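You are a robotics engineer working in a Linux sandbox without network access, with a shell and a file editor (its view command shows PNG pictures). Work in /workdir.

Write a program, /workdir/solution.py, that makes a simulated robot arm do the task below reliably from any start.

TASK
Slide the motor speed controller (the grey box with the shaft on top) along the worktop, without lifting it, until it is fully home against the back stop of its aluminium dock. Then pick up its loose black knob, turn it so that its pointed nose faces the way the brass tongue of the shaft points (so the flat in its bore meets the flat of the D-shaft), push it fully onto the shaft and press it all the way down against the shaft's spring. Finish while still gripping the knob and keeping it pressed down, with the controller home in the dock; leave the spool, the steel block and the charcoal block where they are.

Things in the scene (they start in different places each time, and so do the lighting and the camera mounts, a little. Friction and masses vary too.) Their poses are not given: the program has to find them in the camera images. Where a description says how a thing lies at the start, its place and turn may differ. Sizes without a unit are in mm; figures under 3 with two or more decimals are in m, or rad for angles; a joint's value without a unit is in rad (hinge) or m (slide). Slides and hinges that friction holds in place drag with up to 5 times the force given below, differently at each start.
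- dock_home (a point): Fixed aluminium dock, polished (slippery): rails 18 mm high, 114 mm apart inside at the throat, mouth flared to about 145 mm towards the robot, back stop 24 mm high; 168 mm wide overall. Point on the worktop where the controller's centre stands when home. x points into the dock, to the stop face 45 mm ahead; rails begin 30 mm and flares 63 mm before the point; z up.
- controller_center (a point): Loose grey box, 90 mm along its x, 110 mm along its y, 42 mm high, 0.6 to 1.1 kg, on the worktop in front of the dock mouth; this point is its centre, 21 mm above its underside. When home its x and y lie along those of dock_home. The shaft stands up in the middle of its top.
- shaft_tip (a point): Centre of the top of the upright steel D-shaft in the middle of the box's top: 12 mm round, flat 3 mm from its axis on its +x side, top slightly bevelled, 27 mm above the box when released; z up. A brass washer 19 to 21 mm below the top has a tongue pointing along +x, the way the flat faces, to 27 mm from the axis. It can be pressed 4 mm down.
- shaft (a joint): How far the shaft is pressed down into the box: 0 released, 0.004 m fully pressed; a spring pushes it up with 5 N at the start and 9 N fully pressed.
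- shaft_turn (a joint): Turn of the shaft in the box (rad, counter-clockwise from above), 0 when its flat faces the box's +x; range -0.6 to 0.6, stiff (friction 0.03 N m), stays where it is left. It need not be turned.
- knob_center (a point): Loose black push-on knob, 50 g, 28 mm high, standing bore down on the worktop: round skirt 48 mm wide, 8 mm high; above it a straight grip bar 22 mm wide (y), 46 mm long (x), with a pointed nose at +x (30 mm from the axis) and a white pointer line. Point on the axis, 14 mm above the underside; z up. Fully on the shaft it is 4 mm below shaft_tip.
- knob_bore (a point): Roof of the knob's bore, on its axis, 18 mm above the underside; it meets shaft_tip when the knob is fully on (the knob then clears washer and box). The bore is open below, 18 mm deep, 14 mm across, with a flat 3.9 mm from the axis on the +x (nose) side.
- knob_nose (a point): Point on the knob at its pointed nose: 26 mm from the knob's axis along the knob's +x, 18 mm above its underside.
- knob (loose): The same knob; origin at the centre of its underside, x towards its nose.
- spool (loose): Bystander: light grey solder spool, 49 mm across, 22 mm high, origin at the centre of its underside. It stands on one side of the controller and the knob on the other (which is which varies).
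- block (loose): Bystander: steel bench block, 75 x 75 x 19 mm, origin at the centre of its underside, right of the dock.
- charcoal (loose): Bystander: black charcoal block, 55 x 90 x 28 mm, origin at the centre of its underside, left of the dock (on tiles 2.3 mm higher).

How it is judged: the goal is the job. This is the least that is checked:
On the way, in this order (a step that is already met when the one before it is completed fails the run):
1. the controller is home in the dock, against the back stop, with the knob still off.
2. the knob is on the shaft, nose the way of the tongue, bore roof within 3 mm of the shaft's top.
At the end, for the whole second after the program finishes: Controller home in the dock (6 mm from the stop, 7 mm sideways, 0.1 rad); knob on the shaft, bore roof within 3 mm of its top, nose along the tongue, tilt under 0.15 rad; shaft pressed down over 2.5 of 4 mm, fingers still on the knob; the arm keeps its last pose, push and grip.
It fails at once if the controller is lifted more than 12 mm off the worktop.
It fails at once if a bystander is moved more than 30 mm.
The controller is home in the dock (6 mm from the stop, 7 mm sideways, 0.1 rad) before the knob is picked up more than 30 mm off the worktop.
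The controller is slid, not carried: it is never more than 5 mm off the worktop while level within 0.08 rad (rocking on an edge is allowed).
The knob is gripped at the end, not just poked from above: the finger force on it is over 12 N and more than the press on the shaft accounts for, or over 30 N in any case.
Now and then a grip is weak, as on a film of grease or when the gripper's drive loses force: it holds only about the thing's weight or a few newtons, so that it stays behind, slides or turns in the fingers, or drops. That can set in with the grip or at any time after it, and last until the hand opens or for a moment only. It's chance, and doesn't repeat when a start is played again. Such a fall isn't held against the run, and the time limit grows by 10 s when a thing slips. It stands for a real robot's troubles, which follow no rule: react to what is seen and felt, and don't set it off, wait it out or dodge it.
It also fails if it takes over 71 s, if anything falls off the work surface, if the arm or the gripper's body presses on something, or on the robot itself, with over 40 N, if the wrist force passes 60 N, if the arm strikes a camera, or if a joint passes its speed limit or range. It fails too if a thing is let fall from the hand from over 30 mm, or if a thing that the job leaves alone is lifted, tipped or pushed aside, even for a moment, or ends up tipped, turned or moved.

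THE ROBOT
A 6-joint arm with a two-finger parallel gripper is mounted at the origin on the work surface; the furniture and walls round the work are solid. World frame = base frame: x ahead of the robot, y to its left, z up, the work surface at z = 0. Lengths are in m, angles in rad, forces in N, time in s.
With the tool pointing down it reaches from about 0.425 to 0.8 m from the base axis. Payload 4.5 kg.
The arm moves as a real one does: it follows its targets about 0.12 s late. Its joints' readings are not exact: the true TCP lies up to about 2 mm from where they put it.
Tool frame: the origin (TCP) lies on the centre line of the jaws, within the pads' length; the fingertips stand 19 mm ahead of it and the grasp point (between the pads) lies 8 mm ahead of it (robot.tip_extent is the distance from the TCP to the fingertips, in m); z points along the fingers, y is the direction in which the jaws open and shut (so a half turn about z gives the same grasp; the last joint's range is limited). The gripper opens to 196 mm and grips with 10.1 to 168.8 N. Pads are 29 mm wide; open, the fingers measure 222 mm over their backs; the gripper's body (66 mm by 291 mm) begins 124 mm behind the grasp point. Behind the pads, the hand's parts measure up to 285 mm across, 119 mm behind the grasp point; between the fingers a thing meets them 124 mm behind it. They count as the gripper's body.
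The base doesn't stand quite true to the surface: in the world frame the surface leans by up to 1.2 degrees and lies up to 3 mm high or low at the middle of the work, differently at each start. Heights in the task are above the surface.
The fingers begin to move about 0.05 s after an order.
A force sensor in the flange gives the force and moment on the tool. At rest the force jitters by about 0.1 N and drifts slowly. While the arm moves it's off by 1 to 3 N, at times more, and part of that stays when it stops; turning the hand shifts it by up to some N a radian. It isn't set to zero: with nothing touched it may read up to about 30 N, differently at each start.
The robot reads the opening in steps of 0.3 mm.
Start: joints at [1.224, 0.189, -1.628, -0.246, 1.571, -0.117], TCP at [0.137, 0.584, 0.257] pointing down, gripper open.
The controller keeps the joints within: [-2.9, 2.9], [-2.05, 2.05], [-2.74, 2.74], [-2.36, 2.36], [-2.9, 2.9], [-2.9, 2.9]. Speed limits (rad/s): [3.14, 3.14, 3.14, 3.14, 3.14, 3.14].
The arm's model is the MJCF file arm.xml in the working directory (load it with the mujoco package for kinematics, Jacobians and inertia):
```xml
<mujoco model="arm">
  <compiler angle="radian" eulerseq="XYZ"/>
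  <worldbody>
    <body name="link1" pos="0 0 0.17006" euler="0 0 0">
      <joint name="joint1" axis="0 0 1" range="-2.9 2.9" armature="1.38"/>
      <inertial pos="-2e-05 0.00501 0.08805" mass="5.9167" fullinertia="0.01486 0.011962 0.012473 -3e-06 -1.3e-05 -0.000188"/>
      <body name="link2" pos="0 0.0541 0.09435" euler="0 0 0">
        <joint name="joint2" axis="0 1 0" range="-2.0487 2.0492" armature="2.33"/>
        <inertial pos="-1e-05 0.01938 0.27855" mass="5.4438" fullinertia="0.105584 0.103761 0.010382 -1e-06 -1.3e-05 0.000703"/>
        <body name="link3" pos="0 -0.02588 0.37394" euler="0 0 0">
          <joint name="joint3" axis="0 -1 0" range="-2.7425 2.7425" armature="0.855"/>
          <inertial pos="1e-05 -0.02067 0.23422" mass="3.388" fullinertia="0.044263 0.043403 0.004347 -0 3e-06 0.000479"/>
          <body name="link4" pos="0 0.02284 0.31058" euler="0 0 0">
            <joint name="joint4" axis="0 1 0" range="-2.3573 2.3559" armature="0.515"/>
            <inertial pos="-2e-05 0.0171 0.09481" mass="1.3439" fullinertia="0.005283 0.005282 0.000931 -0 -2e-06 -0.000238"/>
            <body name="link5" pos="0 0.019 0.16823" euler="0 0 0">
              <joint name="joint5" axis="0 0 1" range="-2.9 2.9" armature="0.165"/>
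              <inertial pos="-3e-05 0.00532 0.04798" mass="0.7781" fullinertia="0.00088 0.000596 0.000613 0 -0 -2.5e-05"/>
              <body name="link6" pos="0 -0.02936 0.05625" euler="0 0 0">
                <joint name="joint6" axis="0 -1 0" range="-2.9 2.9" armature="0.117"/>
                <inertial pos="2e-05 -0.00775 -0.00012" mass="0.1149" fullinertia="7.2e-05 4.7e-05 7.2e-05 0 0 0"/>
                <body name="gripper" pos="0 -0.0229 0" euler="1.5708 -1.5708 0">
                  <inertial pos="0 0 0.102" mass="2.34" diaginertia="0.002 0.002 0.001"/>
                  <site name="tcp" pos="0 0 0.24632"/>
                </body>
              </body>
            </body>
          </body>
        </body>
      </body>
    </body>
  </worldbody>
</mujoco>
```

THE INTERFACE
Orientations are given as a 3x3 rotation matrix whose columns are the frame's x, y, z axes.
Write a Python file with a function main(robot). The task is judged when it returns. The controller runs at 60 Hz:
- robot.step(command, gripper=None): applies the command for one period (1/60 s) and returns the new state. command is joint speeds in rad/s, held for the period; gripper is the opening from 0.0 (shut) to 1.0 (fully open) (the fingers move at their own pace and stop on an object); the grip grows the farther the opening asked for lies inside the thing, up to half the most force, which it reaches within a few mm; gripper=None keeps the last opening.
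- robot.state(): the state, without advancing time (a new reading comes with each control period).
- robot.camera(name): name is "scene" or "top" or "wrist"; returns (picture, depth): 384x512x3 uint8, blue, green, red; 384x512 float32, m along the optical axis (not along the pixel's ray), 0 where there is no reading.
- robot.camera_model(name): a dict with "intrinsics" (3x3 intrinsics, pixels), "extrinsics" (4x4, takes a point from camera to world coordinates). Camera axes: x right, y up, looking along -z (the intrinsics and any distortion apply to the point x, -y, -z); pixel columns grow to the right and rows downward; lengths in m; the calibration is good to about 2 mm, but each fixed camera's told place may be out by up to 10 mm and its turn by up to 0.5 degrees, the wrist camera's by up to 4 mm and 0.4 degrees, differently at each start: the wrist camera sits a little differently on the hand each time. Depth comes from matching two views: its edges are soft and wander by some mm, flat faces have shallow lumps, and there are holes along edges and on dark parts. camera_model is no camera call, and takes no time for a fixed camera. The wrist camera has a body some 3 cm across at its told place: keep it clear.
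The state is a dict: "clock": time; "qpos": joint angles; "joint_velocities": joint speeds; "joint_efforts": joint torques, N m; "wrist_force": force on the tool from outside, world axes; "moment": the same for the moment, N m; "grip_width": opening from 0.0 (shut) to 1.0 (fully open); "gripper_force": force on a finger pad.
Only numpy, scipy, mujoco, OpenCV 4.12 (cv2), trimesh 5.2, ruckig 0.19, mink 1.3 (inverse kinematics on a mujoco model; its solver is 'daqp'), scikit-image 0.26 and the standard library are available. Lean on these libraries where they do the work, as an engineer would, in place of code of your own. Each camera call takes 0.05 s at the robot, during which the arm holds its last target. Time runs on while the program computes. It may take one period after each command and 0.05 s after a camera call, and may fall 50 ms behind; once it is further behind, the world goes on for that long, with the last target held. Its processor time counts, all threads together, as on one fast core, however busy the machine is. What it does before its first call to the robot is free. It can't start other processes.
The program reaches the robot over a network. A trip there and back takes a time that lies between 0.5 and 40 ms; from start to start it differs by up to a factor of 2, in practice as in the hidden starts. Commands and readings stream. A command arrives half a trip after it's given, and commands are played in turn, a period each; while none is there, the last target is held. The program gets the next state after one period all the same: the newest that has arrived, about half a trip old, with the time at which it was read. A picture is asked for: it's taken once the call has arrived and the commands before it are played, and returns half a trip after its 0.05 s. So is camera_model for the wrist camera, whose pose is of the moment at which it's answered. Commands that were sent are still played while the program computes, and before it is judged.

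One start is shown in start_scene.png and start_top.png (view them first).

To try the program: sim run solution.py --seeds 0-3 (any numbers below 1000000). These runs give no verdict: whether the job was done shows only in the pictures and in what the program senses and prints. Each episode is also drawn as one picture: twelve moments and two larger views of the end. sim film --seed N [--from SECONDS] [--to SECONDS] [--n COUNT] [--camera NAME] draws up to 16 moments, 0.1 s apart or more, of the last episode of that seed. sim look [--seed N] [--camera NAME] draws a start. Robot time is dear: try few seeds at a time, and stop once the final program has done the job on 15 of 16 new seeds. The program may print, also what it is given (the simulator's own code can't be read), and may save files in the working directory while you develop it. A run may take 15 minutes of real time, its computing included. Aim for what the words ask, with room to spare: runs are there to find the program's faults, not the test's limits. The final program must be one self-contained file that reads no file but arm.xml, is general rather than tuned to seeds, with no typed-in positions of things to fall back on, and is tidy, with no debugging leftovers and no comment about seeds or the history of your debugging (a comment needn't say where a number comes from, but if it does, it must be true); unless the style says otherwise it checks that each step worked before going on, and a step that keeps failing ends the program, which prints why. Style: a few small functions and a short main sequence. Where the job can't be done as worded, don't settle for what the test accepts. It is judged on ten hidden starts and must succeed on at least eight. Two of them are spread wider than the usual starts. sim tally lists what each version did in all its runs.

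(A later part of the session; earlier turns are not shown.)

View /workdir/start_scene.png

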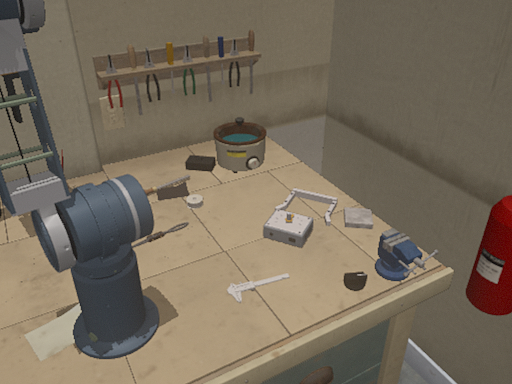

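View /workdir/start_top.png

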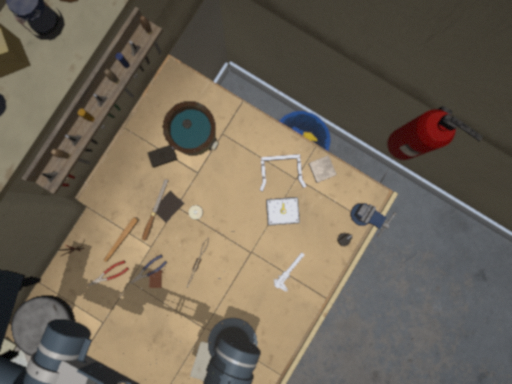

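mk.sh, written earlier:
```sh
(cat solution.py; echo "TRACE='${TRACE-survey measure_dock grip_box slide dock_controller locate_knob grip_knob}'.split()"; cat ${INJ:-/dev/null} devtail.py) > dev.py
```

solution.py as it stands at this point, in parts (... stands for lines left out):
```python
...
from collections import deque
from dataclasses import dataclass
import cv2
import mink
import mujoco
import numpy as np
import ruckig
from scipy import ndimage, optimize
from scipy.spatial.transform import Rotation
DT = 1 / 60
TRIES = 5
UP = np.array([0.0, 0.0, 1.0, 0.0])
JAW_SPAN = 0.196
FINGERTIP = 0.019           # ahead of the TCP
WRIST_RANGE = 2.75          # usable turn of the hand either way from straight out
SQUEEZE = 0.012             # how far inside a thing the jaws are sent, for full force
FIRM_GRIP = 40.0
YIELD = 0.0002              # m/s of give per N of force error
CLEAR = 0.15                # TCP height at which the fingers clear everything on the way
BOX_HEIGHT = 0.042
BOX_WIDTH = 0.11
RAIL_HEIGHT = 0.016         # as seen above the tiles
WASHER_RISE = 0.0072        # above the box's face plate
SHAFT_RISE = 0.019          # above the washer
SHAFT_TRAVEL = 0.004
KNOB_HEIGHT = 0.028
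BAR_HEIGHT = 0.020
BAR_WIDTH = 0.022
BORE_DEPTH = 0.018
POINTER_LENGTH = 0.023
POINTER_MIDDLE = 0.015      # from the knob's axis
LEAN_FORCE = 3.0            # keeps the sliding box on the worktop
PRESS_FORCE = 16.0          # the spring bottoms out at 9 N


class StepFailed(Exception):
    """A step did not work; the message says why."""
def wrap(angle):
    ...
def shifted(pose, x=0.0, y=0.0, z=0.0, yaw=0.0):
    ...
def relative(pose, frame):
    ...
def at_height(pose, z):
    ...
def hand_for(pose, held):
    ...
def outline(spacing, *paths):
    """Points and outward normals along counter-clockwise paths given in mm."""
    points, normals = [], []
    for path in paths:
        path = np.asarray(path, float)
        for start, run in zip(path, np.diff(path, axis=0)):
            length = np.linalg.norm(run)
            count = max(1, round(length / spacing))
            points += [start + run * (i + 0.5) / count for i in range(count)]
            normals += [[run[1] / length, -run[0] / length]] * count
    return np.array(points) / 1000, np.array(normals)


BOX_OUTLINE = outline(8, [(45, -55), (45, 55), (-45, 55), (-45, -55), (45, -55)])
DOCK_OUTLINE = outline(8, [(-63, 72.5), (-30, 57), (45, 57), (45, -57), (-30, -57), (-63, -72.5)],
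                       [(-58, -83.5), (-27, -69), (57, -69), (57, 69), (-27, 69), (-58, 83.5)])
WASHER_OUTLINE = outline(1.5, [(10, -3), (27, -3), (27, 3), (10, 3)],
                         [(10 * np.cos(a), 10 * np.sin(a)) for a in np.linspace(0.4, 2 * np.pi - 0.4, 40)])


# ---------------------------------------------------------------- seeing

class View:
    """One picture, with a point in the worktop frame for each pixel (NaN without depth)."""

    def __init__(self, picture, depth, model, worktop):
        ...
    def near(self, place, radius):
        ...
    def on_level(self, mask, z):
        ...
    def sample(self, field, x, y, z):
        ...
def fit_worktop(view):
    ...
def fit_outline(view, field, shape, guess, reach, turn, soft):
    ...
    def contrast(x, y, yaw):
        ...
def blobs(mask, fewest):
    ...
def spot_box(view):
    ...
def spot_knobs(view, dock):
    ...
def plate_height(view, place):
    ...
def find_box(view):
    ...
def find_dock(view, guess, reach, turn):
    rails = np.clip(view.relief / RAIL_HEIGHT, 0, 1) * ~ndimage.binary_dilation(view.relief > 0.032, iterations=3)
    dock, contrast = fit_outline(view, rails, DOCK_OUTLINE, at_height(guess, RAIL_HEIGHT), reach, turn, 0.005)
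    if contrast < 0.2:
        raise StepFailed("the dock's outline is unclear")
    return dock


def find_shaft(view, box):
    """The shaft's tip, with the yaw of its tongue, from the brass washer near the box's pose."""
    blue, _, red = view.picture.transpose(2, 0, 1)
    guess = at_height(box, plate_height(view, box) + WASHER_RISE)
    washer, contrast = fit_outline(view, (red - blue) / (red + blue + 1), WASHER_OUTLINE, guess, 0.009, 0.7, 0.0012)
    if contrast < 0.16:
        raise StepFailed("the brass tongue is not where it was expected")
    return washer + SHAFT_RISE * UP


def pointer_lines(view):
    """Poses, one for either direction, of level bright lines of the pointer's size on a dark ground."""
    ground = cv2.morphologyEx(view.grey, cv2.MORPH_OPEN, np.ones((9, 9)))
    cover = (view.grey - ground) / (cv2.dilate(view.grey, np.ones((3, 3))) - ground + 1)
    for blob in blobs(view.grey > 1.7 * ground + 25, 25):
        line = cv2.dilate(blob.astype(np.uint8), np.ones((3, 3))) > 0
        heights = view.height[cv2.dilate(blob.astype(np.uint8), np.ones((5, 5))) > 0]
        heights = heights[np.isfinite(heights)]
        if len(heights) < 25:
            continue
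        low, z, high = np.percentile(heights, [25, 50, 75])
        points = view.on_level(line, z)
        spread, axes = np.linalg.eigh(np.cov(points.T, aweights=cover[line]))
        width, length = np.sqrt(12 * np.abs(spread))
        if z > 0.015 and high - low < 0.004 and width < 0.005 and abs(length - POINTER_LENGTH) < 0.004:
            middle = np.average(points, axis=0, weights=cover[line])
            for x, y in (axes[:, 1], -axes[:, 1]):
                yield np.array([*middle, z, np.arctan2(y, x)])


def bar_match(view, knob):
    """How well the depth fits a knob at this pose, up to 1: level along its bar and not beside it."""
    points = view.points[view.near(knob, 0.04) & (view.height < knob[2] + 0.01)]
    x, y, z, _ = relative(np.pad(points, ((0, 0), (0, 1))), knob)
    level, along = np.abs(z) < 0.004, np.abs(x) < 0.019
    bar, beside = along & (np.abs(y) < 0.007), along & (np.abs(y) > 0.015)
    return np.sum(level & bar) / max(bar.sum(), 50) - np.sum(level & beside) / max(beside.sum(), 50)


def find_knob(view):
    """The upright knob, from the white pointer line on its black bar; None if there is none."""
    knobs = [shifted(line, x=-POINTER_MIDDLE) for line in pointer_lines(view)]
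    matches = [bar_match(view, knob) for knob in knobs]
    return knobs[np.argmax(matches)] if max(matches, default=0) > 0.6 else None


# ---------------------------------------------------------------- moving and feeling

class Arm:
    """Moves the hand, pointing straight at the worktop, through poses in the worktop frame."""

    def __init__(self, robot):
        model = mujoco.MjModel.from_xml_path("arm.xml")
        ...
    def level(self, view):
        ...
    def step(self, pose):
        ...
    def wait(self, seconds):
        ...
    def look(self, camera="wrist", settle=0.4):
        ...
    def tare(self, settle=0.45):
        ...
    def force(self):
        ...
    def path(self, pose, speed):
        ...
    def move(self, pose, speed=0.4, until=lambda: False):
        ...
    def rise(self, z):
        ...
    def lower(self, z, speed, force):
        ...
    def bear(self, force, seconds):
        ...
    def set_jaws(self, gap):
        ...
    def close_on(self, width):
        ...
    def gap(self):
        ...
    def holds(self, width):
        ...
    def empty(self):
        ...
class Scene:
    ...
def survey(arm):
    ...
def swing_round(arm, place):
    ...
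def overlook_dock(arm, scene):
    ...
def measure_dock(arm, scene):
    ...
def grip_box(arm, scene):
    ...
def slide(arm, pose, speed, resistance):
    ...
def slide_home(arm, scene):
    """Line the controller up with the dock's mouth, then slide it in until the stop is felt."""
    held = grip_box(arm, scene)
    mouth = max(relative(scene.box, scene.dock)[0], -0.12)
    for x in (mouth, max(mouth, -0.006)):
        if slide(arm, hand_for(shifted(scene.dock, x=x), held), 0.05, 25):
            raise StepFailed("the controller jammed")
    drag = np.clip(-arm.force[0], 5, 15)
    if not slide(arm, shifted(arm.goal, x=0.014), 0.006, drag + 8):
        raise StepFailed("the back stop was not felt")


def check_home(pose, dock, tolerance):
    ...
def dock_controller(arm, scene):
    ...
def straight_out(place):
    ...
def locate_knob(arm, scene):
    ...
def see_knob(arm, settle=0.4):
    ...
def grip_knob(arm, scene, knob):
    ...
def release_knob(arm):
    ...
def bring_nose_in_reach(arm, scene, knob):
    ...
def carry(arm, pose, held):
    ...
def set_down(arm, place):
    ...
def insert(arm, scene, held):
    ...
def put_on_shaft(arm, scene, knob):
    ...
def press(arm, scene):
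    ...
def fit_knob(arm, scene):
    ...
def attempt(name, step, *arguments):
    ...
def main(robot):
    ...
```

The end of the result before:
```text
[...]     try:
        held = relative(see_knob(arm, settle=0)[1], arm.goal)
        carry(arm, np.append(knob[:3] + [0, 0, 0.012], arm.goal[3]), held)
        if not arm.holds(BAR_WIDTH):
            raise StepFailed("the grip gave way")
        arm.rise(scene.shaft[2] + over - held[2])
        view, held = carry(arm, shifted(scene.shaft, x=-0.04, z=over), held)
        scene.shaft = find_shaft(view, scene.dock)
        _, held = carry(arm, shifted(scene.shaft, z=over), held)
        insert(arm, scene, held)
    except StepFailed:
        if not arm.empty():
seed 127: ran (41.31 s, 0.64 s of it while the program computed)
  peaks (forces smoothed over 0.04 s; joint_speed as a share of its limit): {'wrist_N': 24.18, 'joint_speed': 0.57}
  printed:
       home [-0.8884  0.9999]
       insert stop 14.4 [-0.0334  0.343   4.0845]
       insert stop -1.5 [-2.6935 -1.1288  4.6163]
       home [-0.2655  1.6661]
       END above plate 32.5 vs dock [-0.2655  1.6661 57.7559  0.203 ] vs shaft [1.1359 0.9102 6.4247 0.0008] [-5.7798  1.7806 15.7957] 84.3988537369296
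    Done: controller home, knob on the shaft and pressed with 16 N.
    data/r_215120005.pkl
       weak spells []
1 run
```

```bash
cd /workdir; sim run solution.py --seeds 2000-2007 | grep -v printed: ; sim run solution.py --seeds 2008-2015 | grep -v printed:
```

```text
seed 2000: ran (37.28 s, 1.08 s of it while the program computed)
  peaks (forces smoothed over 0.04 s; joint_speed as a share of its limit): {'wrist_N': 33.39, 'joint_speed': 0.4}
    docking: the brass tongue is not where it was expected
    docking: the brass tongue is not where it was expected
    docking: the brass tongue is not where it was expected
    docking: the brass tongue is not where it was expected
    docking: the controller jammed
    Giving up: docking failed 5 times.
seed 2001: ran (41.78 s, 0.64 s of it while the program computed)
  peaks (forces smoothed over 0.04 s; joint_speed as a share of its limit): {'wrist_N': 26.5, 'joint_speed': 0.48}
    docking: the back stop was not felt
    docking: the grip gave way
    Done: controller home, knob on the shaft and pressed with 16 N.
seed 2002: ran (31.95 s, 0.59 s of it while the program computed)
  peaks (forces smoothed over 0.04 s; joint_speed as a share of its limit): {'wrist_N': 15.18, 'joint_speed': 0.6}
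    Done: controller home, knob on the shaft and pressed with 15 N.
seed 2003: ran (40.77 s, 0.62 s of it while the program computed)
  peaks (forces smoothed over 0.04 s; joint_speed as a share of its limit): {'wrist_N': 25.69, 'joint_speed': 0.59}
    the grip is only 10 N over 22 mm
    fitting the knob: the grip gave way
    Done: controller home, knob on the shaft and pressed with 16 N.
seed 2004: ran (32.83 s, 0.53 s of it while the program computed)
  peaks (forces smoothed over 0.04 s; joint_speed as a share of its limit): {'wrist_N': 22.95, 'joint_speed': 0.57}
    Done: controller home, knob on the shaft and pressed with 15 N.
seed 2005: ran (30.91 s, 0.5 s of it while the program computed)
  peaks (forces smoothed over 0.04 s; joint_speed as a share of its limit): {'wrist_N': 23.78, 'joint_speed': 0.58}
    Done: controller home, knob on the shaft and pressed with 16 N.
seed 2006: ran (51.93 s, 0.42 s of it while the program computed)
  peaks (forces smoothed over 0.04 s; joint_speed as a share of its limit): {'wrist_N': 23.09, 'joint_speed': 0.58}
    fitting the knob: the knob is not upright under the hand
    fitting the knob: the knob is not upright under the hand
    fitting the knob: the knob is not upright under the hand
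    fitting the knob: the knob is not upright under the hand
    fitting the knob: the knob is not upright under the hand
    Giving up: fitting the knob failed 5 times.
seed 2007: ran (31.69 s, 0.49 s of it while the program computed)
  peaks (forces smoothed over 0.04 s; joint_speed as a share of its limit): {'wrist_N': 25.36, 'joint_speed': 0.62}
    Done: controller home, knob on the shaft and pressed with 17 N.
seed 2000 drawn, picture: /workdir/pics/film_68_2000.png
seed 2001 drawn, picture: /workdir/pics/film_68_2001.png
seed 2002 drawn, picture: /workdir/pics/film_68_2002.png
seed 2003 drawn, picture: /workdir/pics/film_68_2003.png
seed 2004 drawn, picture: /workdir/pics/film_68_2004.png
seed 2005 drawn, picture: /workdir/pics/film_68_2005.png
seed 2006 drawn, picture: /workdir/pics/film_68_2006.png
seed 2007 drawn, picture: /workdir/pics/film_68_2007.png
8 run
seed 2008: ran (40.27 s, 0.52 s of it while the program computed)
  peaks (forces smoothed over 0.04 s; joint_speed as a share of its limit): {'wrist_N': 24.2, 'joint_speed': 0.57}
    Done: controller home, knob on the shaft and pressed with 16 N.
seed 2009: ran (31.23 s, 0.6 s of it while the program computed)
  peaks (forces smoothed over 0.04 s; joint_speed as a share of its limit): {'wrist_N': 24.26, 'joint_speed': 0.42}
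    Done: controller home, knob on the shaft and pressed with 16 N.
seed 2010: ran (31.0 s, 0.62 s of it while the program computed)
  peaks (forces smoothed over 0.04 s; joint_speed as a share of its limit): {'wrist_N': 23.17, 'joint_speed': 0.56}
    Done: controller home, knob on the shaft and pressed with 17 N.
seed 2011: ran (31.47 s, 0.42 s of it while the program computed)
  peaks (forces smoothed over 0.04 s; joint_speed as a share of its limit): {'wrist_N': 22.87, 'joint_speed': 0.57}
    the grip is only 13 N over 22 mm
    Done: controller home, knob on the shaft and pressed with 15 N.
seed 2012: ran (38.52 s, 0.86 s of it while the program computed)
  peaks (forces smoothed over 0.04 s; joint_speed as a share of its limit): {'wrist_N': 24.14, 'joint_speed': 0.58}
    docking: the back stop was not felt
    Done: controller home, knob on the shaft and pressed with 16 N.
seed 2013: ran (30.71 s, 0.52 s of it while the program computed)
  peaks (forces smoothed over 0.04 s; joint_speed as a share of its limit): {'wrist_N': 22.89, 'joint_speed': 0.55}
    Done: controller home, knob on the shaft and pressed with 16 N.
seed 2014: ran (29.95 s, 0.54 s of it while the program computed)
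  peaks (forces smoothed over 0.04 s; joint_speed as a share of its limit): {'wrist_N': 24.85, 'joint_speed': 0.42}
    Done: controller home, knob on the shaft and pressed with 16 N.
seed 2015: ran (34.19 s, 0.53 s of it while the program computed)
  peaks (forces smoothed over 0.04 s; joint_speed as a share of its limit): {'wrist_N': 21.62, 'joint_speed': 0.57}
    the grip is only 12 N over 22 mm
    Done: controller home, knob on the shaft and pressed with 16 N.
seed 2008 drawn, picture: /workdir/pics/film_76_2008.png
seed 2009 drawn, picture: /workdir/pics/film_76_2009.png
seed 2010 drawn, picture: /workdir/pics/film_76_2010.png
seed 2011 drawn, picture: /workdir/pics/film_76_2011.png
seed 2012 drawn, picture: /workdir/pics/film_76_2012.png
seed 2013 drawn, picture: /workdir/pics/film_76_2013.png
seed 2014 drawn, picture: /workdir/pics/film_76_2014.png
seed 2015 drawn, picture: /workdir/pics/film_76_2015.png
8 run
```

```bash
cd /workdir; echo "TRIES=1" > inj.py; INJ=inj.py TRACE="survey find_box find_dock grip_box locate_knob" sh mk.sh; sim run dev.py --seeds 2000,2006 | grep -v drawn | tee out.txt
python - <<'E'
import re,pickle,cv2,numpy as np
o=[]
for f in re.findall(r'data/r_\d+.pkl',open('out.txt').read()):
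    o.append(np.hstack([v[1][:280] for v in pickle.load(open(f,'rb'))['views'][-3:]]))
cv2.imwrite('b.png',np.vstack(o))
E
```

View /workdir/b.png

View /workdir/pics/film_68_2000.png

```text
seed 2000: ran (14.87 s, 0.52 s of it while the program computed)
  peaks (forces smoothed over 0.04 s; joint_speed as a share of its limit): {'wrist_N': 22.13, 'joint_speed': 0.4}
  printed:
       0.2 find_dock [ 0.6674 -0.1031  0.016   0.0288]
       0.2 survey Scene(box=array([ 0.5351, -0.1088,  0.042 , -0.0316]), dock=array([ 0.6674, -0.1031,  0.016 ,  0.0288]), knob_places=[array([0.5491, 0.1252, 0.0248, 0.    ])], shaft=None, jaw_offset=0.0)
       4.1 find_dock [ 0.6628 -0.113   0.016  -0.0012]
       4.9 find_box [ 0.5307 -0.1173  0.0405 -0.0101]
       7.5 grip_box [-0.0019 -0.0001  0.     -0.    ]
    docking: the brass tongue is not where it was expected
    Giving up: docking failed 1 times.
    data/r_215356143.pkl
       weak spells []
seed 2006: ran (20.31 s, 0.51 s of it while the program computed)
  peaks (forces smoothed over 0.04 s; joint_speed as a share of its limit): {'wrist_N': 23.52, 'joint_speed': 0.58}
  printed:
       0.2 find_dock [ 0.669  -0.0432  0.016  -0.0687]
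       0.2 survey Scene(box=array([ 0.5285, -0.0256,  0.042 , -0.0274]), dock=array([ 0.669 , -0.0432,  0.016 , -0.0687]), knob_places=[array([ 0.607 , -0.3545,  0.0236,  0.    ])], shaft=None, jaw_offset=0.0)
       4.0 find_dock [ 0.6511 -0.0425  0.016  -0.059 ]
       4.7 find_box [ 0.5165 -0.026   0.0404 -0.073 ]
       7.2 grip_box [-0.003   0.0018  0.     -0.    ]
       home [0.8012 0.8786]
       15.4 locate_knob [ 0.5906 -0.357   0.0274  1.2485]
    fitting the knob: the knob is not upright under the hand
    Giving up: fitting the knob failed 1 times.
    data/r_215360978.pkl
       weak spells []
2 run
```

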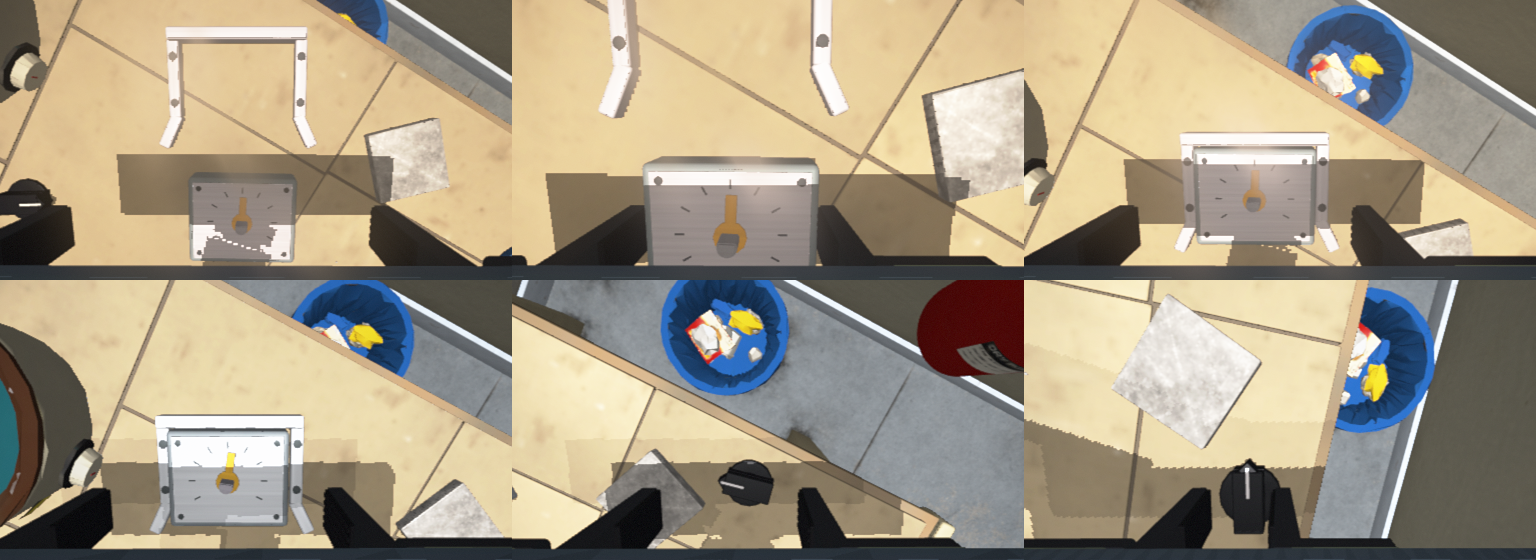

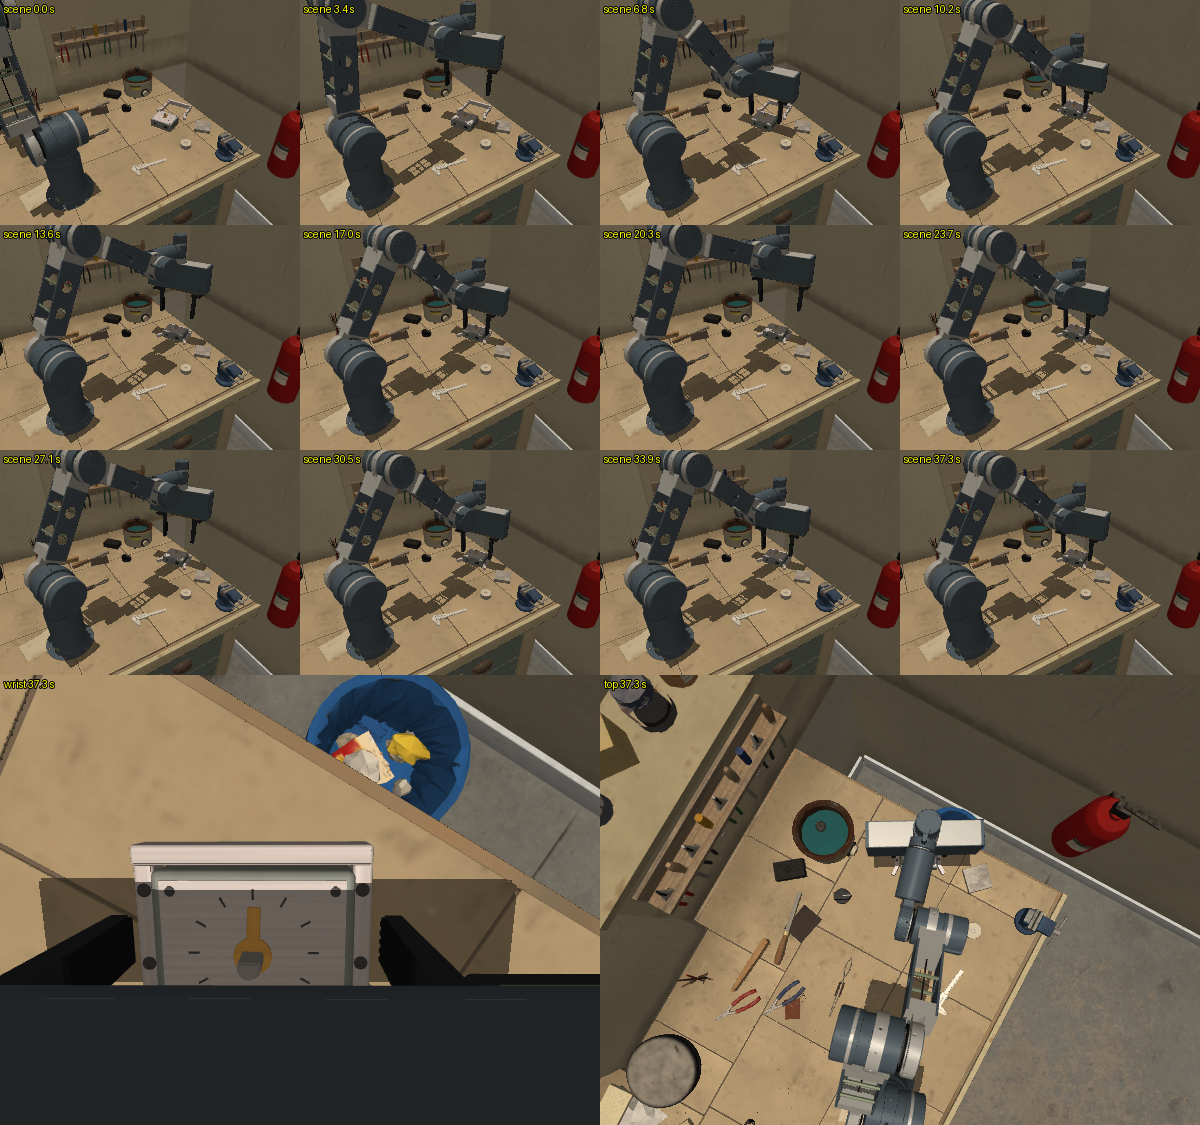

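```bash
cd /workdir; python - <<'E'
from solution import *
import pickle
o=[]
for f,i,(u,v) in [('data/r_215360978.pkl',-1,(225,205)),('data/r_215360978.pkl',-2,(232,205)),('data/r_215356143.pkl',-1,(230,195)),('data/r_215356143.pkl',-3,(30,200))]:
    a=pickle.load(open(f,'rb'))['views'][i][1:];V=View(*a);g=cv2.morphologyEx(V.grey, cv2.MORPH_OPEN, np.ones((9, 9)))
    s=np.s_[v-30:v+30,u-30:u+30]
    o.append(cv2.resize(np.vstack([a[0][s],np.dstack([(V.grey>1.7*g+25).astype('u1')*255]*3)[s]]),None,fx=7,fy=7,interpolation=0))
    if i==-1 and u==225: print(V.grey[178:200,217:233].astype(int))
cv2.imwrite('b.png',np.hstack(o))
E
```

View /workdir/b.png

```text
[[211 211 211 212 212 211 209 173 119 131 178 209 211 211 211 211]
 [210 212 212 210 183 142 123  83  42  62 116 182 212 212 211 211]
 [210 211 211 184 134 100  63  28  15  26  72 163 211 214 212 212]
 [211 212 214 181 108  61  25  14  13  17  28  90 173 212 211 211]
 [211 212 212 168  75  27  17  16  16  16  16  31  83 124 140 183]
 [184 143 124  85  32  38  46  31  17  15  14  13  29  62 104 176]
 [133 101  62  30  46  82  91  66  33  18  17  14  13  26  73 165]
 [ 61  46  27  44  81 100 105  92  64  34  18  15  16  17  29  75]
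 [ 21  20  48  79  96  98  98 101  91  64  35  16  15  16  18  21]
 [ 20  46  76  94 123 144 144 128 105  92  63  34  17  18  14  15]
 [ 46  76  90 118 243 255 255 252 148 102  90  66  37  19  16  16]
 [ 76  89  88 117 248 255 255 254 149  98  96  89  68  37  19  20]
 [ 87  90  85 115 247 255 255 250 131  93  96  98  90  69  38  16]
 [ 86  86  82 113 246 255 255 190  95  88  93  94  95  88  63  25]
 [ 52  51  44  61 169 226 216 156  73  51  54  50  45  42  34  24]
 [ 34  33  28  50 145 195 197 154  70  34  32  31  32  32  30  32]
 [ 41  42  38  50 123 182 197 160  81  41  40  41  41  41  39  40]
 [ 42  41  39  48 121 179 197 161  83  42  38  40  40  44  42  41]
 [ 41  41  37  49 120 179 197 161  84  41  39  38  39  40  39  40]
 [ 41  39  38  50 119 178 196 165  97  44  38  41  41  41  39  40]
 [ 42  41  36  50 120 179 197 166  97  43  39  41  40  40  42  41]
 [ 41  38  38  48 119 179 196 167  99  43  38  41  40  42  40  40]]
```

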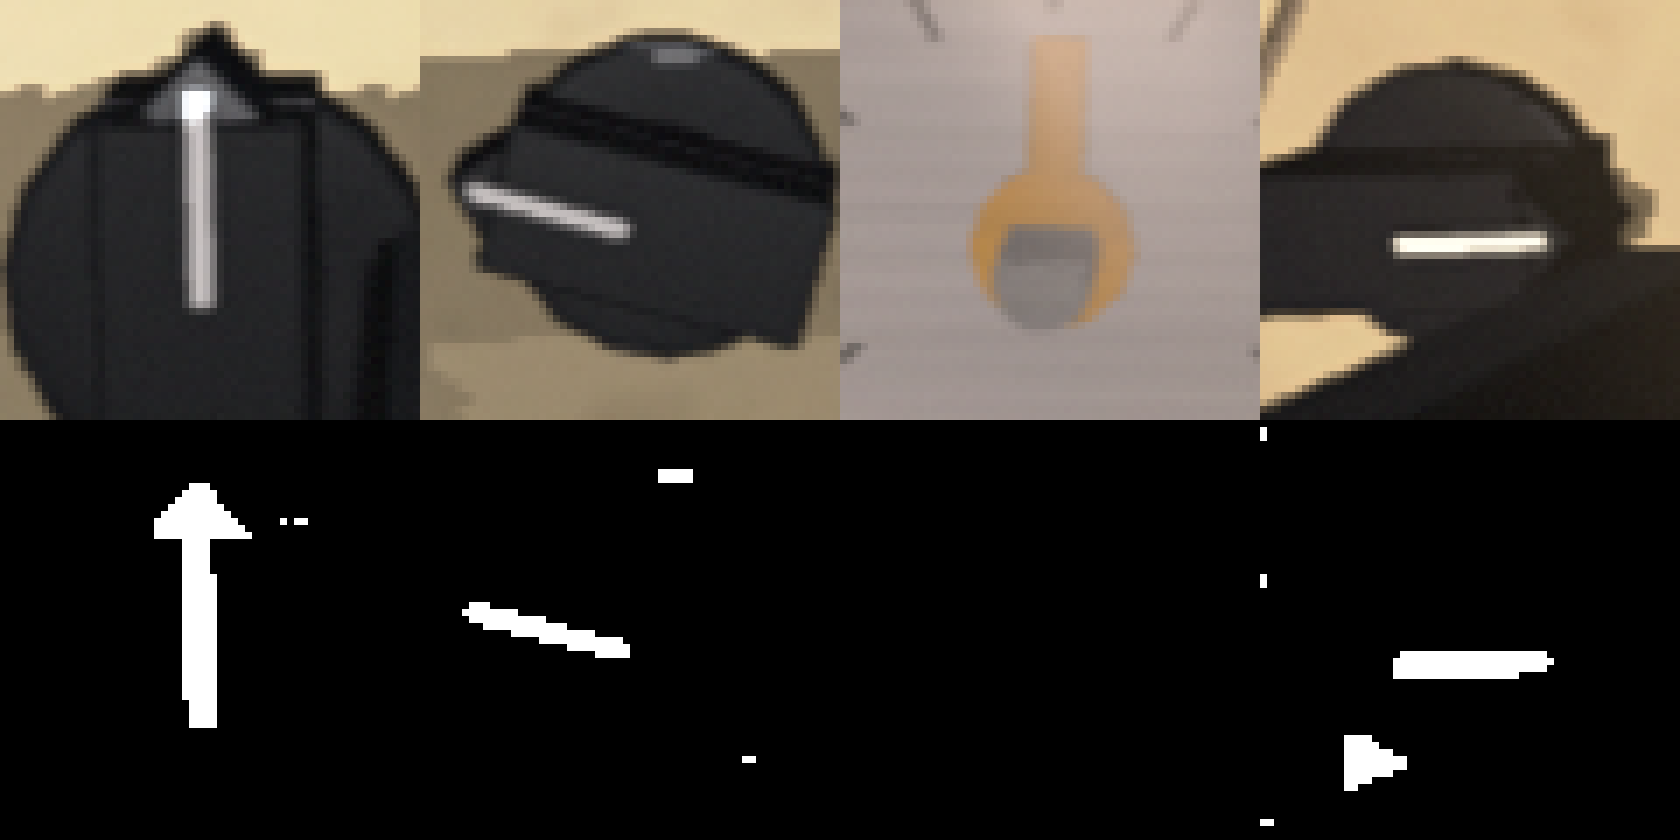

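```bash
cd /workdir; cp solution.py old.py; python - <<'E'
s=open('solution.py').read()
def between(a,b,new):
    global s
    i=s.index(a);j=s.index(b,i) if b else len(s);s=s[:i]+new+s[j:]
def rep(a,b):
    global s
    assert s.count(a)==1,a
    s=s.replace(a,b)
between("def find_shaft(","def bar_match(",'''def find_shaft(view, box):
    """The shaft's tip, with the yaw of its tongue, from the brass washer near the box's pose."""
    z = plate_height(view, box) + WASHER_RISE
    blue, _, red = view.picture.transpose(2, 0, 1)
    tint = (red - blue) / (red + blue + 1)
    plate, brass = np.percentile(tint[view.near(box, 0.035) & (np.abs(view.height - z) < 0.01)], [50, 97])
    washer, contrast = fit_outline(view, tint, WASHER_OUTLINE, at_height(box, z), 0.009, 0.7, 0.0012)
    if contrast < max(0.4 * (brass - plate), 0.03):
        raise StepFailed("the brass tongue is not where it was expected")
    return washer + SHAFT_RISE * UP


def bright_lines(view):
    """Rough poses, one for either direction, of raised, level, bright lines of about the pointer's size."""
    ground = cv2.morphologyEx(view.grey, cv2.MORPH_OPEN, np.ones((9, 9)))
    for blob in blobs(view.grey > 1.2 * ground + 20, 20) + blobs(view.grey > 2 * ground + 40, 20):
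        heights = view.height[cv2.dilate(blob.astype(np.uint8), np.ones((5, 5))) > 0]
        heights = heights[np.isfinite(heights)]
        if len(heights) < 25:
            continue
        low, z, high = np.percentile(heights, [30, 50, 70])
        points = view.on_level(blob, z)
        spread, axes = np.linalg.eigh(np.cov(points.T))
        width, length = np.sqrt(12 * np.abs(spread))
        if z > 0.015 and high - low < 0.004 and width < 0.009 and 0.015 < length < 0.032:
            for x, y in (axes[:, 1], -axes[:, 1]):
                yield np.array([*points.mean(axis=0), z, np.arctan2(y, x)])


''')
between("def find_knob(","# ---------------------------------------------------------------- moving",'''def find_knob(view):
    """The upright knob, from the white pointer line on its black bar; None if there is none."""
    fits = [fit_outline(view, np.log(view.grey + 20), POINTER_OUTLINE, line, 0.005, 0.1, 0.001)
            for line in bright_lines(view) if bar_match(view, shifted(line, x=-POINTER_MIDDLE)) > 0.6]
    line, contrast = max(fits, key=lambda fit: fit[1], default=(None, 0))
    return shifted(line, x=-POINTER_MIDDLE) if contrast > 0.15 else None


''')
rep("POINTER_LENGTH = 0.023\n","")
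rep('''2 * np.pi - 0.4, 40)])
''','''2 * np.pi - 0.4, 40)])
POINTER_OUTLINE = outline(0.8, [(11, -1.3), (11, 1.3), (-11, 1.3), (-11, -1.3), (11, -1.3)])
''')
rep('''    mouth = max(relative(scene.box, scene.dock)[0], -0.12)
    for x in (mouth, max(mouth, -0.006)):''','''    for x in (np.clip(relative(scene.box, scene.dock)[0], -0.12, -0.006), -0.006):''')
open('solution.py','w').write(s)
E
cat > t7.py <<'E'
import solution as S, old, pickle,glob,time,numpy as np
from multiprocessing import Pool
np.set_printoptions(precision=2,suppress=True,linewidth=170)
C=[];fo=S.fit_outline
def g(*a):
    r=fo(*a);C.append(r[1]);return r
S.fit_outline=g
def run(f):
    out=[]
    for n,(gl,*a) in enumerate(pickle.load(open(f,'rb'))['views'][2:]):
      for haze in (0,.4):
        b=list(a);b[0]=(a[0]*(1-haze*.6)+haze*np.array([215,225,255])).clip(0,255).astype('u1');v=S.View(*b)
        if not haze: ko=old.find_knob(v)
        C.clear();t=time.process_time();k=S.find_knob(v);t=time.process_time()-t
        if k is not None and ko is not None: out.append((haze,max(C),t,*(S.relative(k,ko)*[1e3,1e3,1e3,1e2]),gl[3]))
        elif k is not None or ko is not None: print(f,n,haze,gl[1:],'new',k,'old',ko,C)
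    return out
with Pool(4) as p: R=np.array(sum(p.map(run,sorted(glob.glob('data/r_*'))),[]))
for h in (0,.4):
  for lo,hi in((0,.12),(.12,.3)):
    r=R[(R[:,0]==h)&(R[:,7]>lo)&(R[:,7]<hi)][:,1:7];print(h,lo,len(r),'contrast,time,dx,dy,dz,dyaw%');print(np.percentile(r,[0,5,50,95,100],axis=0))
E
OMP_NUM_THREADS=1 python t7.py
```

```text
data/r_214366950.pkl 4 0 [ 0.57 -0.06  0.15 -0.09] new [ 0.54 -0.11  0.02 -0.12] old None [np.float64(0.2635993957519531), np.float64(0.2636146545410156)]
data/r_214539230.pkl 4 0 [ 0.58 -0.12  0.15 -0.13] new [ 0.56  0.11  0.03 -1.82] old None [np.float64(0.9786162376403809), np.float64(0.9786624908447266)]
data/r_214539230.pkl 4 0.4 [ 0.58 -0.12  0.15 -0.13] new [ 0.56  0.11  0.03 -1.81] old None [np.float64(0.4266777038574219)]
data/r_215360978.pkl 2 0 [ 0.56 -0.03  0.19 -0.06] new [ 0.47  0.03  0.04 -0.09] old None [np.float64(0.16185903549194336)]
data/r_215360978.pkl 6 0 [ 0.59 -0.36  0.06  1.25] new [ 0.59 -0.36  0.03  1.27] old None [np.float64(0.909419059753418), np.float64(0.909822940826416)]
data/r_215360978.pkl 6 0.4 [ 0.59 -0.36  0.06  1.25] new [ 0.59 -0.36  0.03  1.27] old None [np.float64(0.4230003356933594)]
data/r_214326522.pkl 4 0 [ 0.7  -0.07  0.15 -0.17] new [ 0.67 -0.13  0.02 -3.03] old None [np.float64(0.253964900970459)]
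data/r_214328712.pkl 2 0 [ 0.54 -0.1   0.19  0.19] new [ 0.48  0.14  0.03 -0.57] old None [np.float64(0.7769036293029785), np.float64(0.7759976387023926)]
data/r_214328712.pkl 2 0.4 [ 0.54 -0.1   0.19  0.19] new [ 0.48  0.14  0.03 -0.58] old None [np.float64(0.3492889404296875)]
data/r_214526085.pkl 4 0 [ 0.64 -0.1   0.15  0.03] new [ 0.61 -0.04  0.02  2.89] old None [np.float64(0.21638727188110352)]
data/r_214536760.pkl 0 0 [ 0.48 -0.11  0.19 -0.17] new [ 0.48  0.11  0.02 -0.75] old None [np.float64(0.9760522842407227), np.float64(0.9760532379150391), np.float64(0.9760122299194336), np.float64(0.9760117530822754)]
data/r_214536760.pkl 0 0.4 [ 0.48 -0.11  0.19 -0.17] new [0.5  0.08 0.02 2.39] old None [np.float64(0.45090484619140625), np.float64(0.45090436935424805)]
data/r_214536760.pkl 1 0 [ 0.48 -0.11  0.19 -0.17] new [0.5  0.08 0.03 2.39] old None [np.float64(0.9699616432189941), np.float64(0.9699611663818359), np.float64(0.9700155258178711), np.float64(0.9700145721435547)]
data/r_214536760.pkl 1 0.4 [ 0.48 -0.11  0.19 -0.17] new [0.5  0.08 0.03 2.38] old None [np.float64(0.44890499114990234), np.float64(0.44890451431274414)]
data/r_214536760.pkl 2 0 [ 0.48 -0.11  0.19 -0.19] new [0.5  0.08 0.03 2.37] old None [np.float64(0.9206056594848633), np.float64(0.9206056594848633), np.float64(0.9200034141540527), np.float64(0.9200053215026855)]
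data/r_214536760.pkl 2 0.4 [ 0.48 -0.11  0.19 -0.19] new [0.5  0.08 0.03 2.37] old None [np.float64(0.4169597625732422), np.float64(0.41695737838745117)]
data/r_214997399.pkl 0 0 [ 0.45 -0.03  0.19 -0.14] new [ 0.35 -0.31  0.02 -0.6 ] old None [np.float64(0.8087892532348633), np.float64(0.8088569641113281)]
data/r_214997399.pkl 0 0.4 [ 0.45 -0.03  0.19 -0.14] new [ 0.35 -0.31  0.02 -0.61] old None [np.float64(0.3794593811035156)]
data/r_214997399.pkl 2 0 [ 0.45 -0.03  0.19 -0.16] new [ 0.34 -0.3   0.03 -0.59] old None [np.float64(0.5471563339233398), np.float64(0.5470738410949707)]
data/r_214997399.pkl 2 0.4 [ 0.45 -0.03  0.19 -0.16] new [ 0.34 -0.3   0.03 -0.58] old None [np.float64(0.25390148162841797)]
data/r_214656600.pkl 4 0 [ 0.7  -0.07  0.15 -0.17] new [ 0.64 -0.13  0.02 -0.14] old None [np.float64(0.3000826835632324), np.float64(0.3000931739807129)]
0 0 144 contrast,time,dx,dy,dz,dyaw%
[[  0.57   0.03  -1.79  -0.25  -0.32  -2.12]
 [  0.85   0.04  -0.68  -0.19  -0.03  -2.03]
 [  1.09   0.05  -0.21   0.09   0.01  -0.51]
 [  1.21   0.07   0.05   0.29   0.05   1.26]
 [  1.24   0.09  29.44   0.38   0.08 313.54]]
0 0.12 61 contrast,time,dx,dy,dz,dyaw%
[[ 0.73  0.03 -0.84 -0.1  -0.08 -1.52]
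 [ 0.77  0.04 -0.74 -0.09 -0.03 -0.92]
 [ 0.88  0.05 -0.39  0.    0.01 -0.08]
 [ 1.09  0.07  0.09  0.18  0.06  0.55]
 [ 1.11  0.09  0.54  0.2   0.09  0.88]]
0.4 0 144 contrast,time,dx,dy,dz,dyaw%
[[ 0.26  0.02 -1.79 -0.26 -0.02 -2.41]
 [ 0.39  0.02 -0.65 -0.21 -0.01 -2.11]
 [ 0.48  0.02 -0.19  0.09  0.   -0.52]
 [ 0.54  0.03  0.05  0.33  0.04  1.32]
 [ 0.55  0.04  0.3   0.39  0.07  1.74]]
0.4 0.12 61 contrast,time,dx,dy,dz,dyaw%
[[ 0.33  0.02 -0.81 -0.14 -0.4  -1.32]
 [ 0.35  0.02 -0.72 -0.08 -0.02 -0.87]
 [ 0.39  0.02 -0.37 -0.    0.   -0.08]
 [ 0.48  0.03  0.11  0.16  0.04  0.58]
 [ 0.49  0.04  0.49  0.35  0.05  0.85]]
```

```bash
cd /workdir; python - <<'E'
s=open('solution.py').read()
def rep(a,b):
    global s
    assert s.count(a)==1,a
    s=s.replace(a,b)
rep('''"""Rough poses, one for either direction, of raised, level, bright lines of about the pointer's size."""''','''"""Rough poses of raised, level, bright lines of about the pointer's size.

    Each points away from the bulk of the surface that it lies on.
    """''')
rep('''            for x, y in (axes[:, 1], -axes[:, 1]):
                yield np.array([*points.mean(axis=0), z, np.arctan2(y, x)])
''','''            middle = points.mean(axis=0)
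            surface = view.points[view.near(middle, 0.04) & (np.abs(view.height - z) < 0.003)][:, :2]
            x, y = axes[:, 1] * np.sign((middle - surface).sum(axis=0) @ axes[:, 1])
            yield np.array([*middle, z, np.arctan2(y, x)])
''')
rep("(np.abs(y) < 0.007)","(np.abs(y) < 0.009)")
open('solution.py','w').write(s)
E
cat > t8.py <<'E'
import solution as S, old, pickle,glob,time,numpy as np,cv2
from multiprocessing import Pool
np.set_printoptions(precision=2,suppress=True,linewidth=170)
def O(l,w,sp=.8): return S.outline(sp,[(l,-w),(l,w),(-l,w),(-l,-w),(l,-w)])
def cover(v):
    g=cv2.morphologyEx(v.grey,cv2.MORPH_OPEN,np.ones((9,9)));return (v.grey-g)/(cv2.dilate(v.grey,np.ones((5,5)))-g+30)
VAR={'log':(lambda v:np.log(v.grey+20),O(11,1.3),.001),'lin':(lambda v:v.grey/100,O(11,1.3),.001),'lin1.2':(lambda v:v.grey/100,O(11,1.2,.4),.0012),
'log.7':(lambda v:np.log(v.grey+20),O(11.3,1.5,.4),.0012),'sqrt':(lambda v:np.sqrt(v.grey)/5,O(11.2,1.3,.4),.0012),'cover':(cover,O(11,1.2,.4),.0012)}
def run(f):
    out=[]
    for n,(gl,*a) in enumerate(pickle.load(open(f,'rb'))['views'][2:]):
        v=S.View(*a);ko=old.find_knob(v);L=list(S.bright_lines(v));M=[S.bar_match(v,S.shifted(l,-.015)) for l in L]
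        if ko is None:
            if M and max(M)>.45: print(f,n,np.array(M),L[np.argmax(M)])
            continue
        if gl[3]>.12: continue
        l=L[np.argmax(M)];r=[max(M),S.relative(ko,gl[1:])[3]*100,abs(S.relative(ko,gl[1:])[2])<.005]
        for k,(fn,o,soft) in VAR.items():
            p,c=S.fit_outline(v,fn(v),o,l,.005,.1,soft);e=S.relative(S.shifted(p,-.015),ko);r+=[c,e[0]*1e3,e[1]*1e3,e[3]*100]
        out.append(r)
    return out
with Pool(4) as p: R=np.array(sum(p.map(run,sorted(glob.glob('data/r_*'))),[]))
print(len(R),np.percentile(R[:,0],[0,5,50]));H=R[:,2]>0;print('old yaw in hand',R[H,1].std())
for i,k in enumerate(VAR):
    r=R[:,3+4*i:7+4*i];print(k,'yaw in hand sd %.2f'%(R[H,1]+r[H,3]).std());print(np.percentile(r,[0,5,50,95,100],axis=0).T)
E
OMP_NUM_THREADS=1 python t8.py
```

```text
data/r_214326522.pkl 4 [0.67] [ 0.65 -0.13  0.02 -3.11]
data/r_215360978.pkl 6 [0.98 0.98] [ 0.6  -0.35  0.03  1.26]
data/r_214328712.pkl 2 [0.05 0.99 0.08 0.99] [ 0.49  0.13  0.03 -0.54]
data/r_214539230.pkl 4 [0.94 0.93] [ 0.56  0.1   0.03 -1.83]
data/r_214656600.pkl 4 [0.65] [ 0.66 -0.13  0.02  3.1 ]
data/r_214366950.pkl 4 [0.1  0.71] [ 0.55 -0.12  0.02  2.76]
data/r_214526085.pkl 4 [0.85] [ 0.6  -0.04  0.02  2.9 ]
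data/r_214536760.pkl 0 [0.99 0.99] [0.49 0.1  0.02 2.38]
data/r_214536760.pkl 1 [0.99 0.99] [0.49 0.1  0.03 2.37]
data/r_214536760.pkl 2 [0.85 0.99] [0.49 0.09 0.03 2.37]
data/r_214997399.pkl 0 [0.99 0.99] [ 0.36 -0.32  0.02 -0.63]
data/r_214997399.pkl 2 [0.97 0.97] [ 0.36 -0.31  0.03 -0.56]
144 [0.88 0.91 0.94]
old yaw in hand 0.42621752097211957
log yaw in hand sd 0.90
[[ 0.57  0.85  1.09  1.21  1.24]
 [-1.84 -0.71 -0.21  0.03  0.31]
 [-0.25 -0.19  0.09  0.29  0.38]
 [-2.12 -2.03 -0.51  1.26  1.72]]
lin yaw in hand sd 1.22
[[ 0.79  0.94  1.31  1.63  1.66]
 [-1.73 -0.63 -0.19  0.05  0.28]
 [-0.25 -0.22  0.13  0.42  0.45]
 [-2.73 -2.24 -0.77  1.47  1.74]]
lin1.2 yaw in hand sd 1.32
[[ 0.77  0.91  1.25  1.56  1.58]
 [-1.71 -0.5  -0.17 -0.03  0.13]
 [-0.24 -0.17  0.04  0.38  0.49]
 [-2.65 -2.4  -0.41  1.02  1.93]]
log.7 yaw in hand sd 1.30
[[ 0.58  0.84  1.09  1.22  1.27]
 [-1.77 -0.65 -0.21  0.01  0.08]
 [-0.25 -0.21  0.14  0.39  0.43]
 [-2.56 -2.25 -0.88  1.46  1.69]]
sqrt yaw in hand sd 0.77
[[ 0.83  1.01  1.29  1.46  1.51]
 [-1.81 -0.62 -0.19  0.01  0.12]
 [-0.19 -0.12 -0.    0.17  0.26]
 [-1.68 -1.03  0.    0.73  1.42]]
cover yaw in hand sd 1.34
[[ 0.51  0.54  0.58  0.62  0.64]
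 [-1.91 -0.78 -0.22 -0.01  0.18]
 [-0.25 -0.16  0.03  0.38  0.47]
 [-2.57 -2.36 -0.24  1.02  2.06]]
```

```bash
cd /workdir; python - <<'E'
s=open('solution.py').read()
def rep(a,b):
    global s
    assert s.count(a)==1,a
    s=s.replace(a,b)
rep("outline(0.8, [(11, -1.3), (11, 1.3), (-11, 1.3), (-11, -1.3), (11, -1.3)])","outline(0.4, [(11.2, -1.3), (11.2, 1.3), (-11.2, 1.3), (-11.2, -1.3), (11.2, -1.3)])")
rep("np.log(view.grey + 20), POINTER_OUTLINE, line, 0.005, 0.1, 0.001)","np.sqrt(view.grey), POINTER_OUTLINE, line, 0.005, 0.1, 0.0012)")
rep("x=-POINTER_MIDDLE)) > 0.6]","x=-POINTER_MIDDLE)) > 0.7]")
rep("if contrast > 0.15 else","if contrast > 2.4 else")
open('solution.py','w').write(s)
E
sed -i "s/elif k is not None or ko is not None: print(\(.*\),C)/elif C or ko is not None: print(\1,np.array(C))/" t7.py; OMP_NUM_THREADS=1 python t7.py
cat > t9.py <<'E'
import solution as S, pickle,glob,numpy as np
from multiprocessing import Pool
np.set_printoptions(precision=2,suppress=True,linewidth=170)
C=[];fo=S.fit_outline
def g(v,t,sh,gs,*a):
    r=fo(v,t,sh,gs,*a)
    if sh is S.WASHER_OUTLINE:
        p,b=np.percentile(t[v.near(gs,.035)&(abs(v.height-gs[2])<.01)],[50,97]);C.append((r[1],r[1]/(b-p)))
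    return r
S.fit_outline=g
def run(f):
    V=pickle.load(open(f,'rb'))['views'];out=[]
    top=S.View(*V[1][1:]);tb=S.spot_box(top);dock=S.find_dock(top,S.shifted(tb,.15),.07,.5);dock=S.find_dock(S.View(*V[3][1:]),dock,.025,.1)
    for gl,*a in V[5:]:
        r=S.relative(gl[1:],dock)
        if (np.hypot(*r[:2])<.01 and abs(gl[3]-.15)<.003) or (.035<np.hypot(*r[:2])<.047 and .09<gl[3]<.12):
          v=S.View(*a)
          for dx in (0,-.02):
            C.clear()
            try: S.find_shaft(v,S.shifted(dock,dx))
            except S.StepFailed: pass
            if C: out.append((dx,*C[0]))
    return out
def dark(f):
    d=pickle.load(open(f,'rb'));d=d['views'][0][1:4] if isinstance(d,dict) else d
    v=S.View(*d,S.fit_worktop(S.View(*d,np.eye(4))));b=S.spot_box(v);k=S.spot_knobs(v,S.shifted(b,.135))[0]
    return np.median(v.grey[v.near(k,.015)])/np.median(v.grey[abs(v.height)<.005])
with Pool(4) as p:
    R=np.array(sum(p.map(run,sorted(glob.glob('data/r_*'))),[]));print('dark',np.sort(p.map(dark,glob.glob('data/r_*')+glob.glob('data/t_*'))))
for dx in (0,-.02): r=R[R[:,0]==dx][:,1:];print(dx,len(r),np.percentile(r,[0,5,50,95,100],axis=0).T)
E
OMP_NUM_THREADS=1 python t9.py
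```

```text
data/r_214366950.pkl 4 0 [ 0.57 -0.06  0.15 -0.09] new None old None [1.89]
data/r_214539230.pkl 4 0 [ 0.58 -0.12  0.15 -0.13] new [ 0.56  0.11  0.03 -1.81] old None [6.36 6.36]
data/r_214539230.pkl 4 0.4 [ 0.58 -0.12  0.15 -0.13] new [ 0.56  0.11  0.03 -1.81] old None [3.28]
data/r_215360978.pkl 6 0 [ 0.59 -0.36  0.06  1.25] new [ 0.59 -0.36  0.03  1.25] old None [5.51 5.51]
data/r_215360978.pkl 6 0.4 [ 0.59 -0.36  0.06  1.25] new [ 0.59 -0.36  0.03  1.25] old None [3.1]
data/r_214328712.pkl 2 0 [ 0.54 -0.1   0.19  0.19] new [ 0.48  0.14  0.03 -0.59] old None [4.93 4.93]
data/r_214328712.pkl 2 0.4 [ 0.54 -0.1   0.19  0.19] new [ 0.48  0.14  0.03 -0.59] old None [2.65]
data/r_214329152.pkl 5 0.4 [ 0.5  -0.28  0.15  0.04] new None old [ 0.5  -0.28  0.03  0.88] [2.37]
data/r_214526085.pkl 4 0 [ 0.64 -0.1   0.15  0.03] new None old None [1.66]
data/r_214536760.pkl 0 0 [ 0.48 -0.11  0.19 -0.17] new [0.5  0.08 0.02 2.38] old None [6.11 6.11]
data/r_214536760.pkl 0 0.4 [ 0.48 -0.11  0.19 -0.17] new [0.5  0.08 0.02 2.38] old None [3.39]
data/r_214536760.pkl 1 0 [ 0.48 -0.11  0.19 -0.17] new [0.5  0.08 0.03 2.38] old None [6.07 6.07]
data/r_214536760.pkl 1 0.4 [ 0.48 -0.11  0.19 -0.17] new [0.5  0.08 0.03 2.38] old None [3.38]
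data/r_214536760.pkl 2 0 [ 0.48 -0.11  0.19 -0.19] new [0.5  0.08 0.03 2.37] old None [5.6  5.59]
data/r_214536760.pkl 2 0.4 [ 0.48 -0.11  0.19 -0.19] new [0.5  0.08 0.03 2.37] old None [3.08]
data/r_214997399.pkl 0 0 [ 0.45 -0.03  0.19 -0.14] new [ 0.35 -0.31  0.02 -0.61] old None [5.37 5.37]
data/r_214997399.pkl 0 0.4 [ 0.45 -0.03  0.19 -0.14] new [ 0.35 -0.31  0.02 -0.61] old None [2.95]
data/r_214997399.pkl 2 0 [ 0.45 -0.03  0.19 -0.16] new [ 0.34 -0.3   0.03 -0.6 ] old None [3.52 3.52]
data/r_214997399.pkl 2 0.4 [ 0.45 -0.03  0.19 -0.16] new None old None [1.93]
0 0 144 contrast,time,dx,dy,dz,dyaw%
[[ 4.17  0.03 -1.81 -0.18 -0.32 -1.74]
 [ 5.04  0.04 -0.65 -0.12 -0.11 -1.05]
 [ 6.45  0.05 -0.19  0.   -0.02  0.03]
 [ 7.32  0.07  0.01  0.17  0.    0.73]
 [ 7.53  0.08  0.12  0.27  0.02  1.42]]
0 0.12 61 contrast,time,dx,dy,dz,dyaw%
[[ 4.47  0.03 -0.84 -0.33 -0.14 -1.46]
 [ 4.89  0.04 -0.61 -0.15 -0.08 -0.76]
 [ 5.47  0.05 -0.33 -0.    0.   -0.05]
 [ 7.12  0.07 -0.04  0.12  0.05  0.97]
 [ 7.18  0.08  0.53  0.19  0.09  2.17]]
0.4 0 142 contrast,time,dx,dy,dz,dyaw%
[[ 2.43  0.02 -1.76 -0.18 -0.02 -1.08]
 [ 2.77  0.02 -0.62 -0.14 -0.01 -1.01]
 [ 3.53  0.02 -0.19 -0.    0.    0.02]
 [ 3.91  0.03  0.02  0.16  0.04  0.82]
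 [ 3.98  0.05  0.12  0.17  0.07  1.39]]
0.4 0.12 59 contrast,time,dx,dy,dz,dyaw%
[[ 2.51  0.02 -0.79 -0.34 -0.4  -1.42]
 [ 2.7   0.02 -0.61 -0.16 -0.02 -0.88]
 [ 3.    0.03 -0.34 -0.    0.   -0.05]
 [ 3.68  0.03 -0.05  0.13  0.04  0.99]
 [ 3.76  0.04  0.46  0.39  0.05  2.24]]
dark [0.23 0.23 0.23 0.23 0.24 0.25 0.25 0.25 0.25 0.25 0.25 0.26 0.27 0.27 0.28 0.28 0.28 0.28 0.29 0.29 0.3  0.31 0.33 0.33 0.33 0.34 0.35 0.36 0.37 0.37 0.38 0.39 0.39
 0.39 0.4  0.4  0.4  0.42 0.43 0.43 0.43 0.44 0.45 0.45 0.45 0.46 0.46 0.47 0.47 0.48 0.48 0.48 0.55 0.64 0.65]
0 44 [[0.03 0.24 0.36 0.4  0.42]
 [0.61 0.62 0.68 0.75 2.93]]
-0.02 44 [[0.02 0.06 0.09 0.13 0.38]
 [0.15 0.15 0.17 0.23 1.93]]
```

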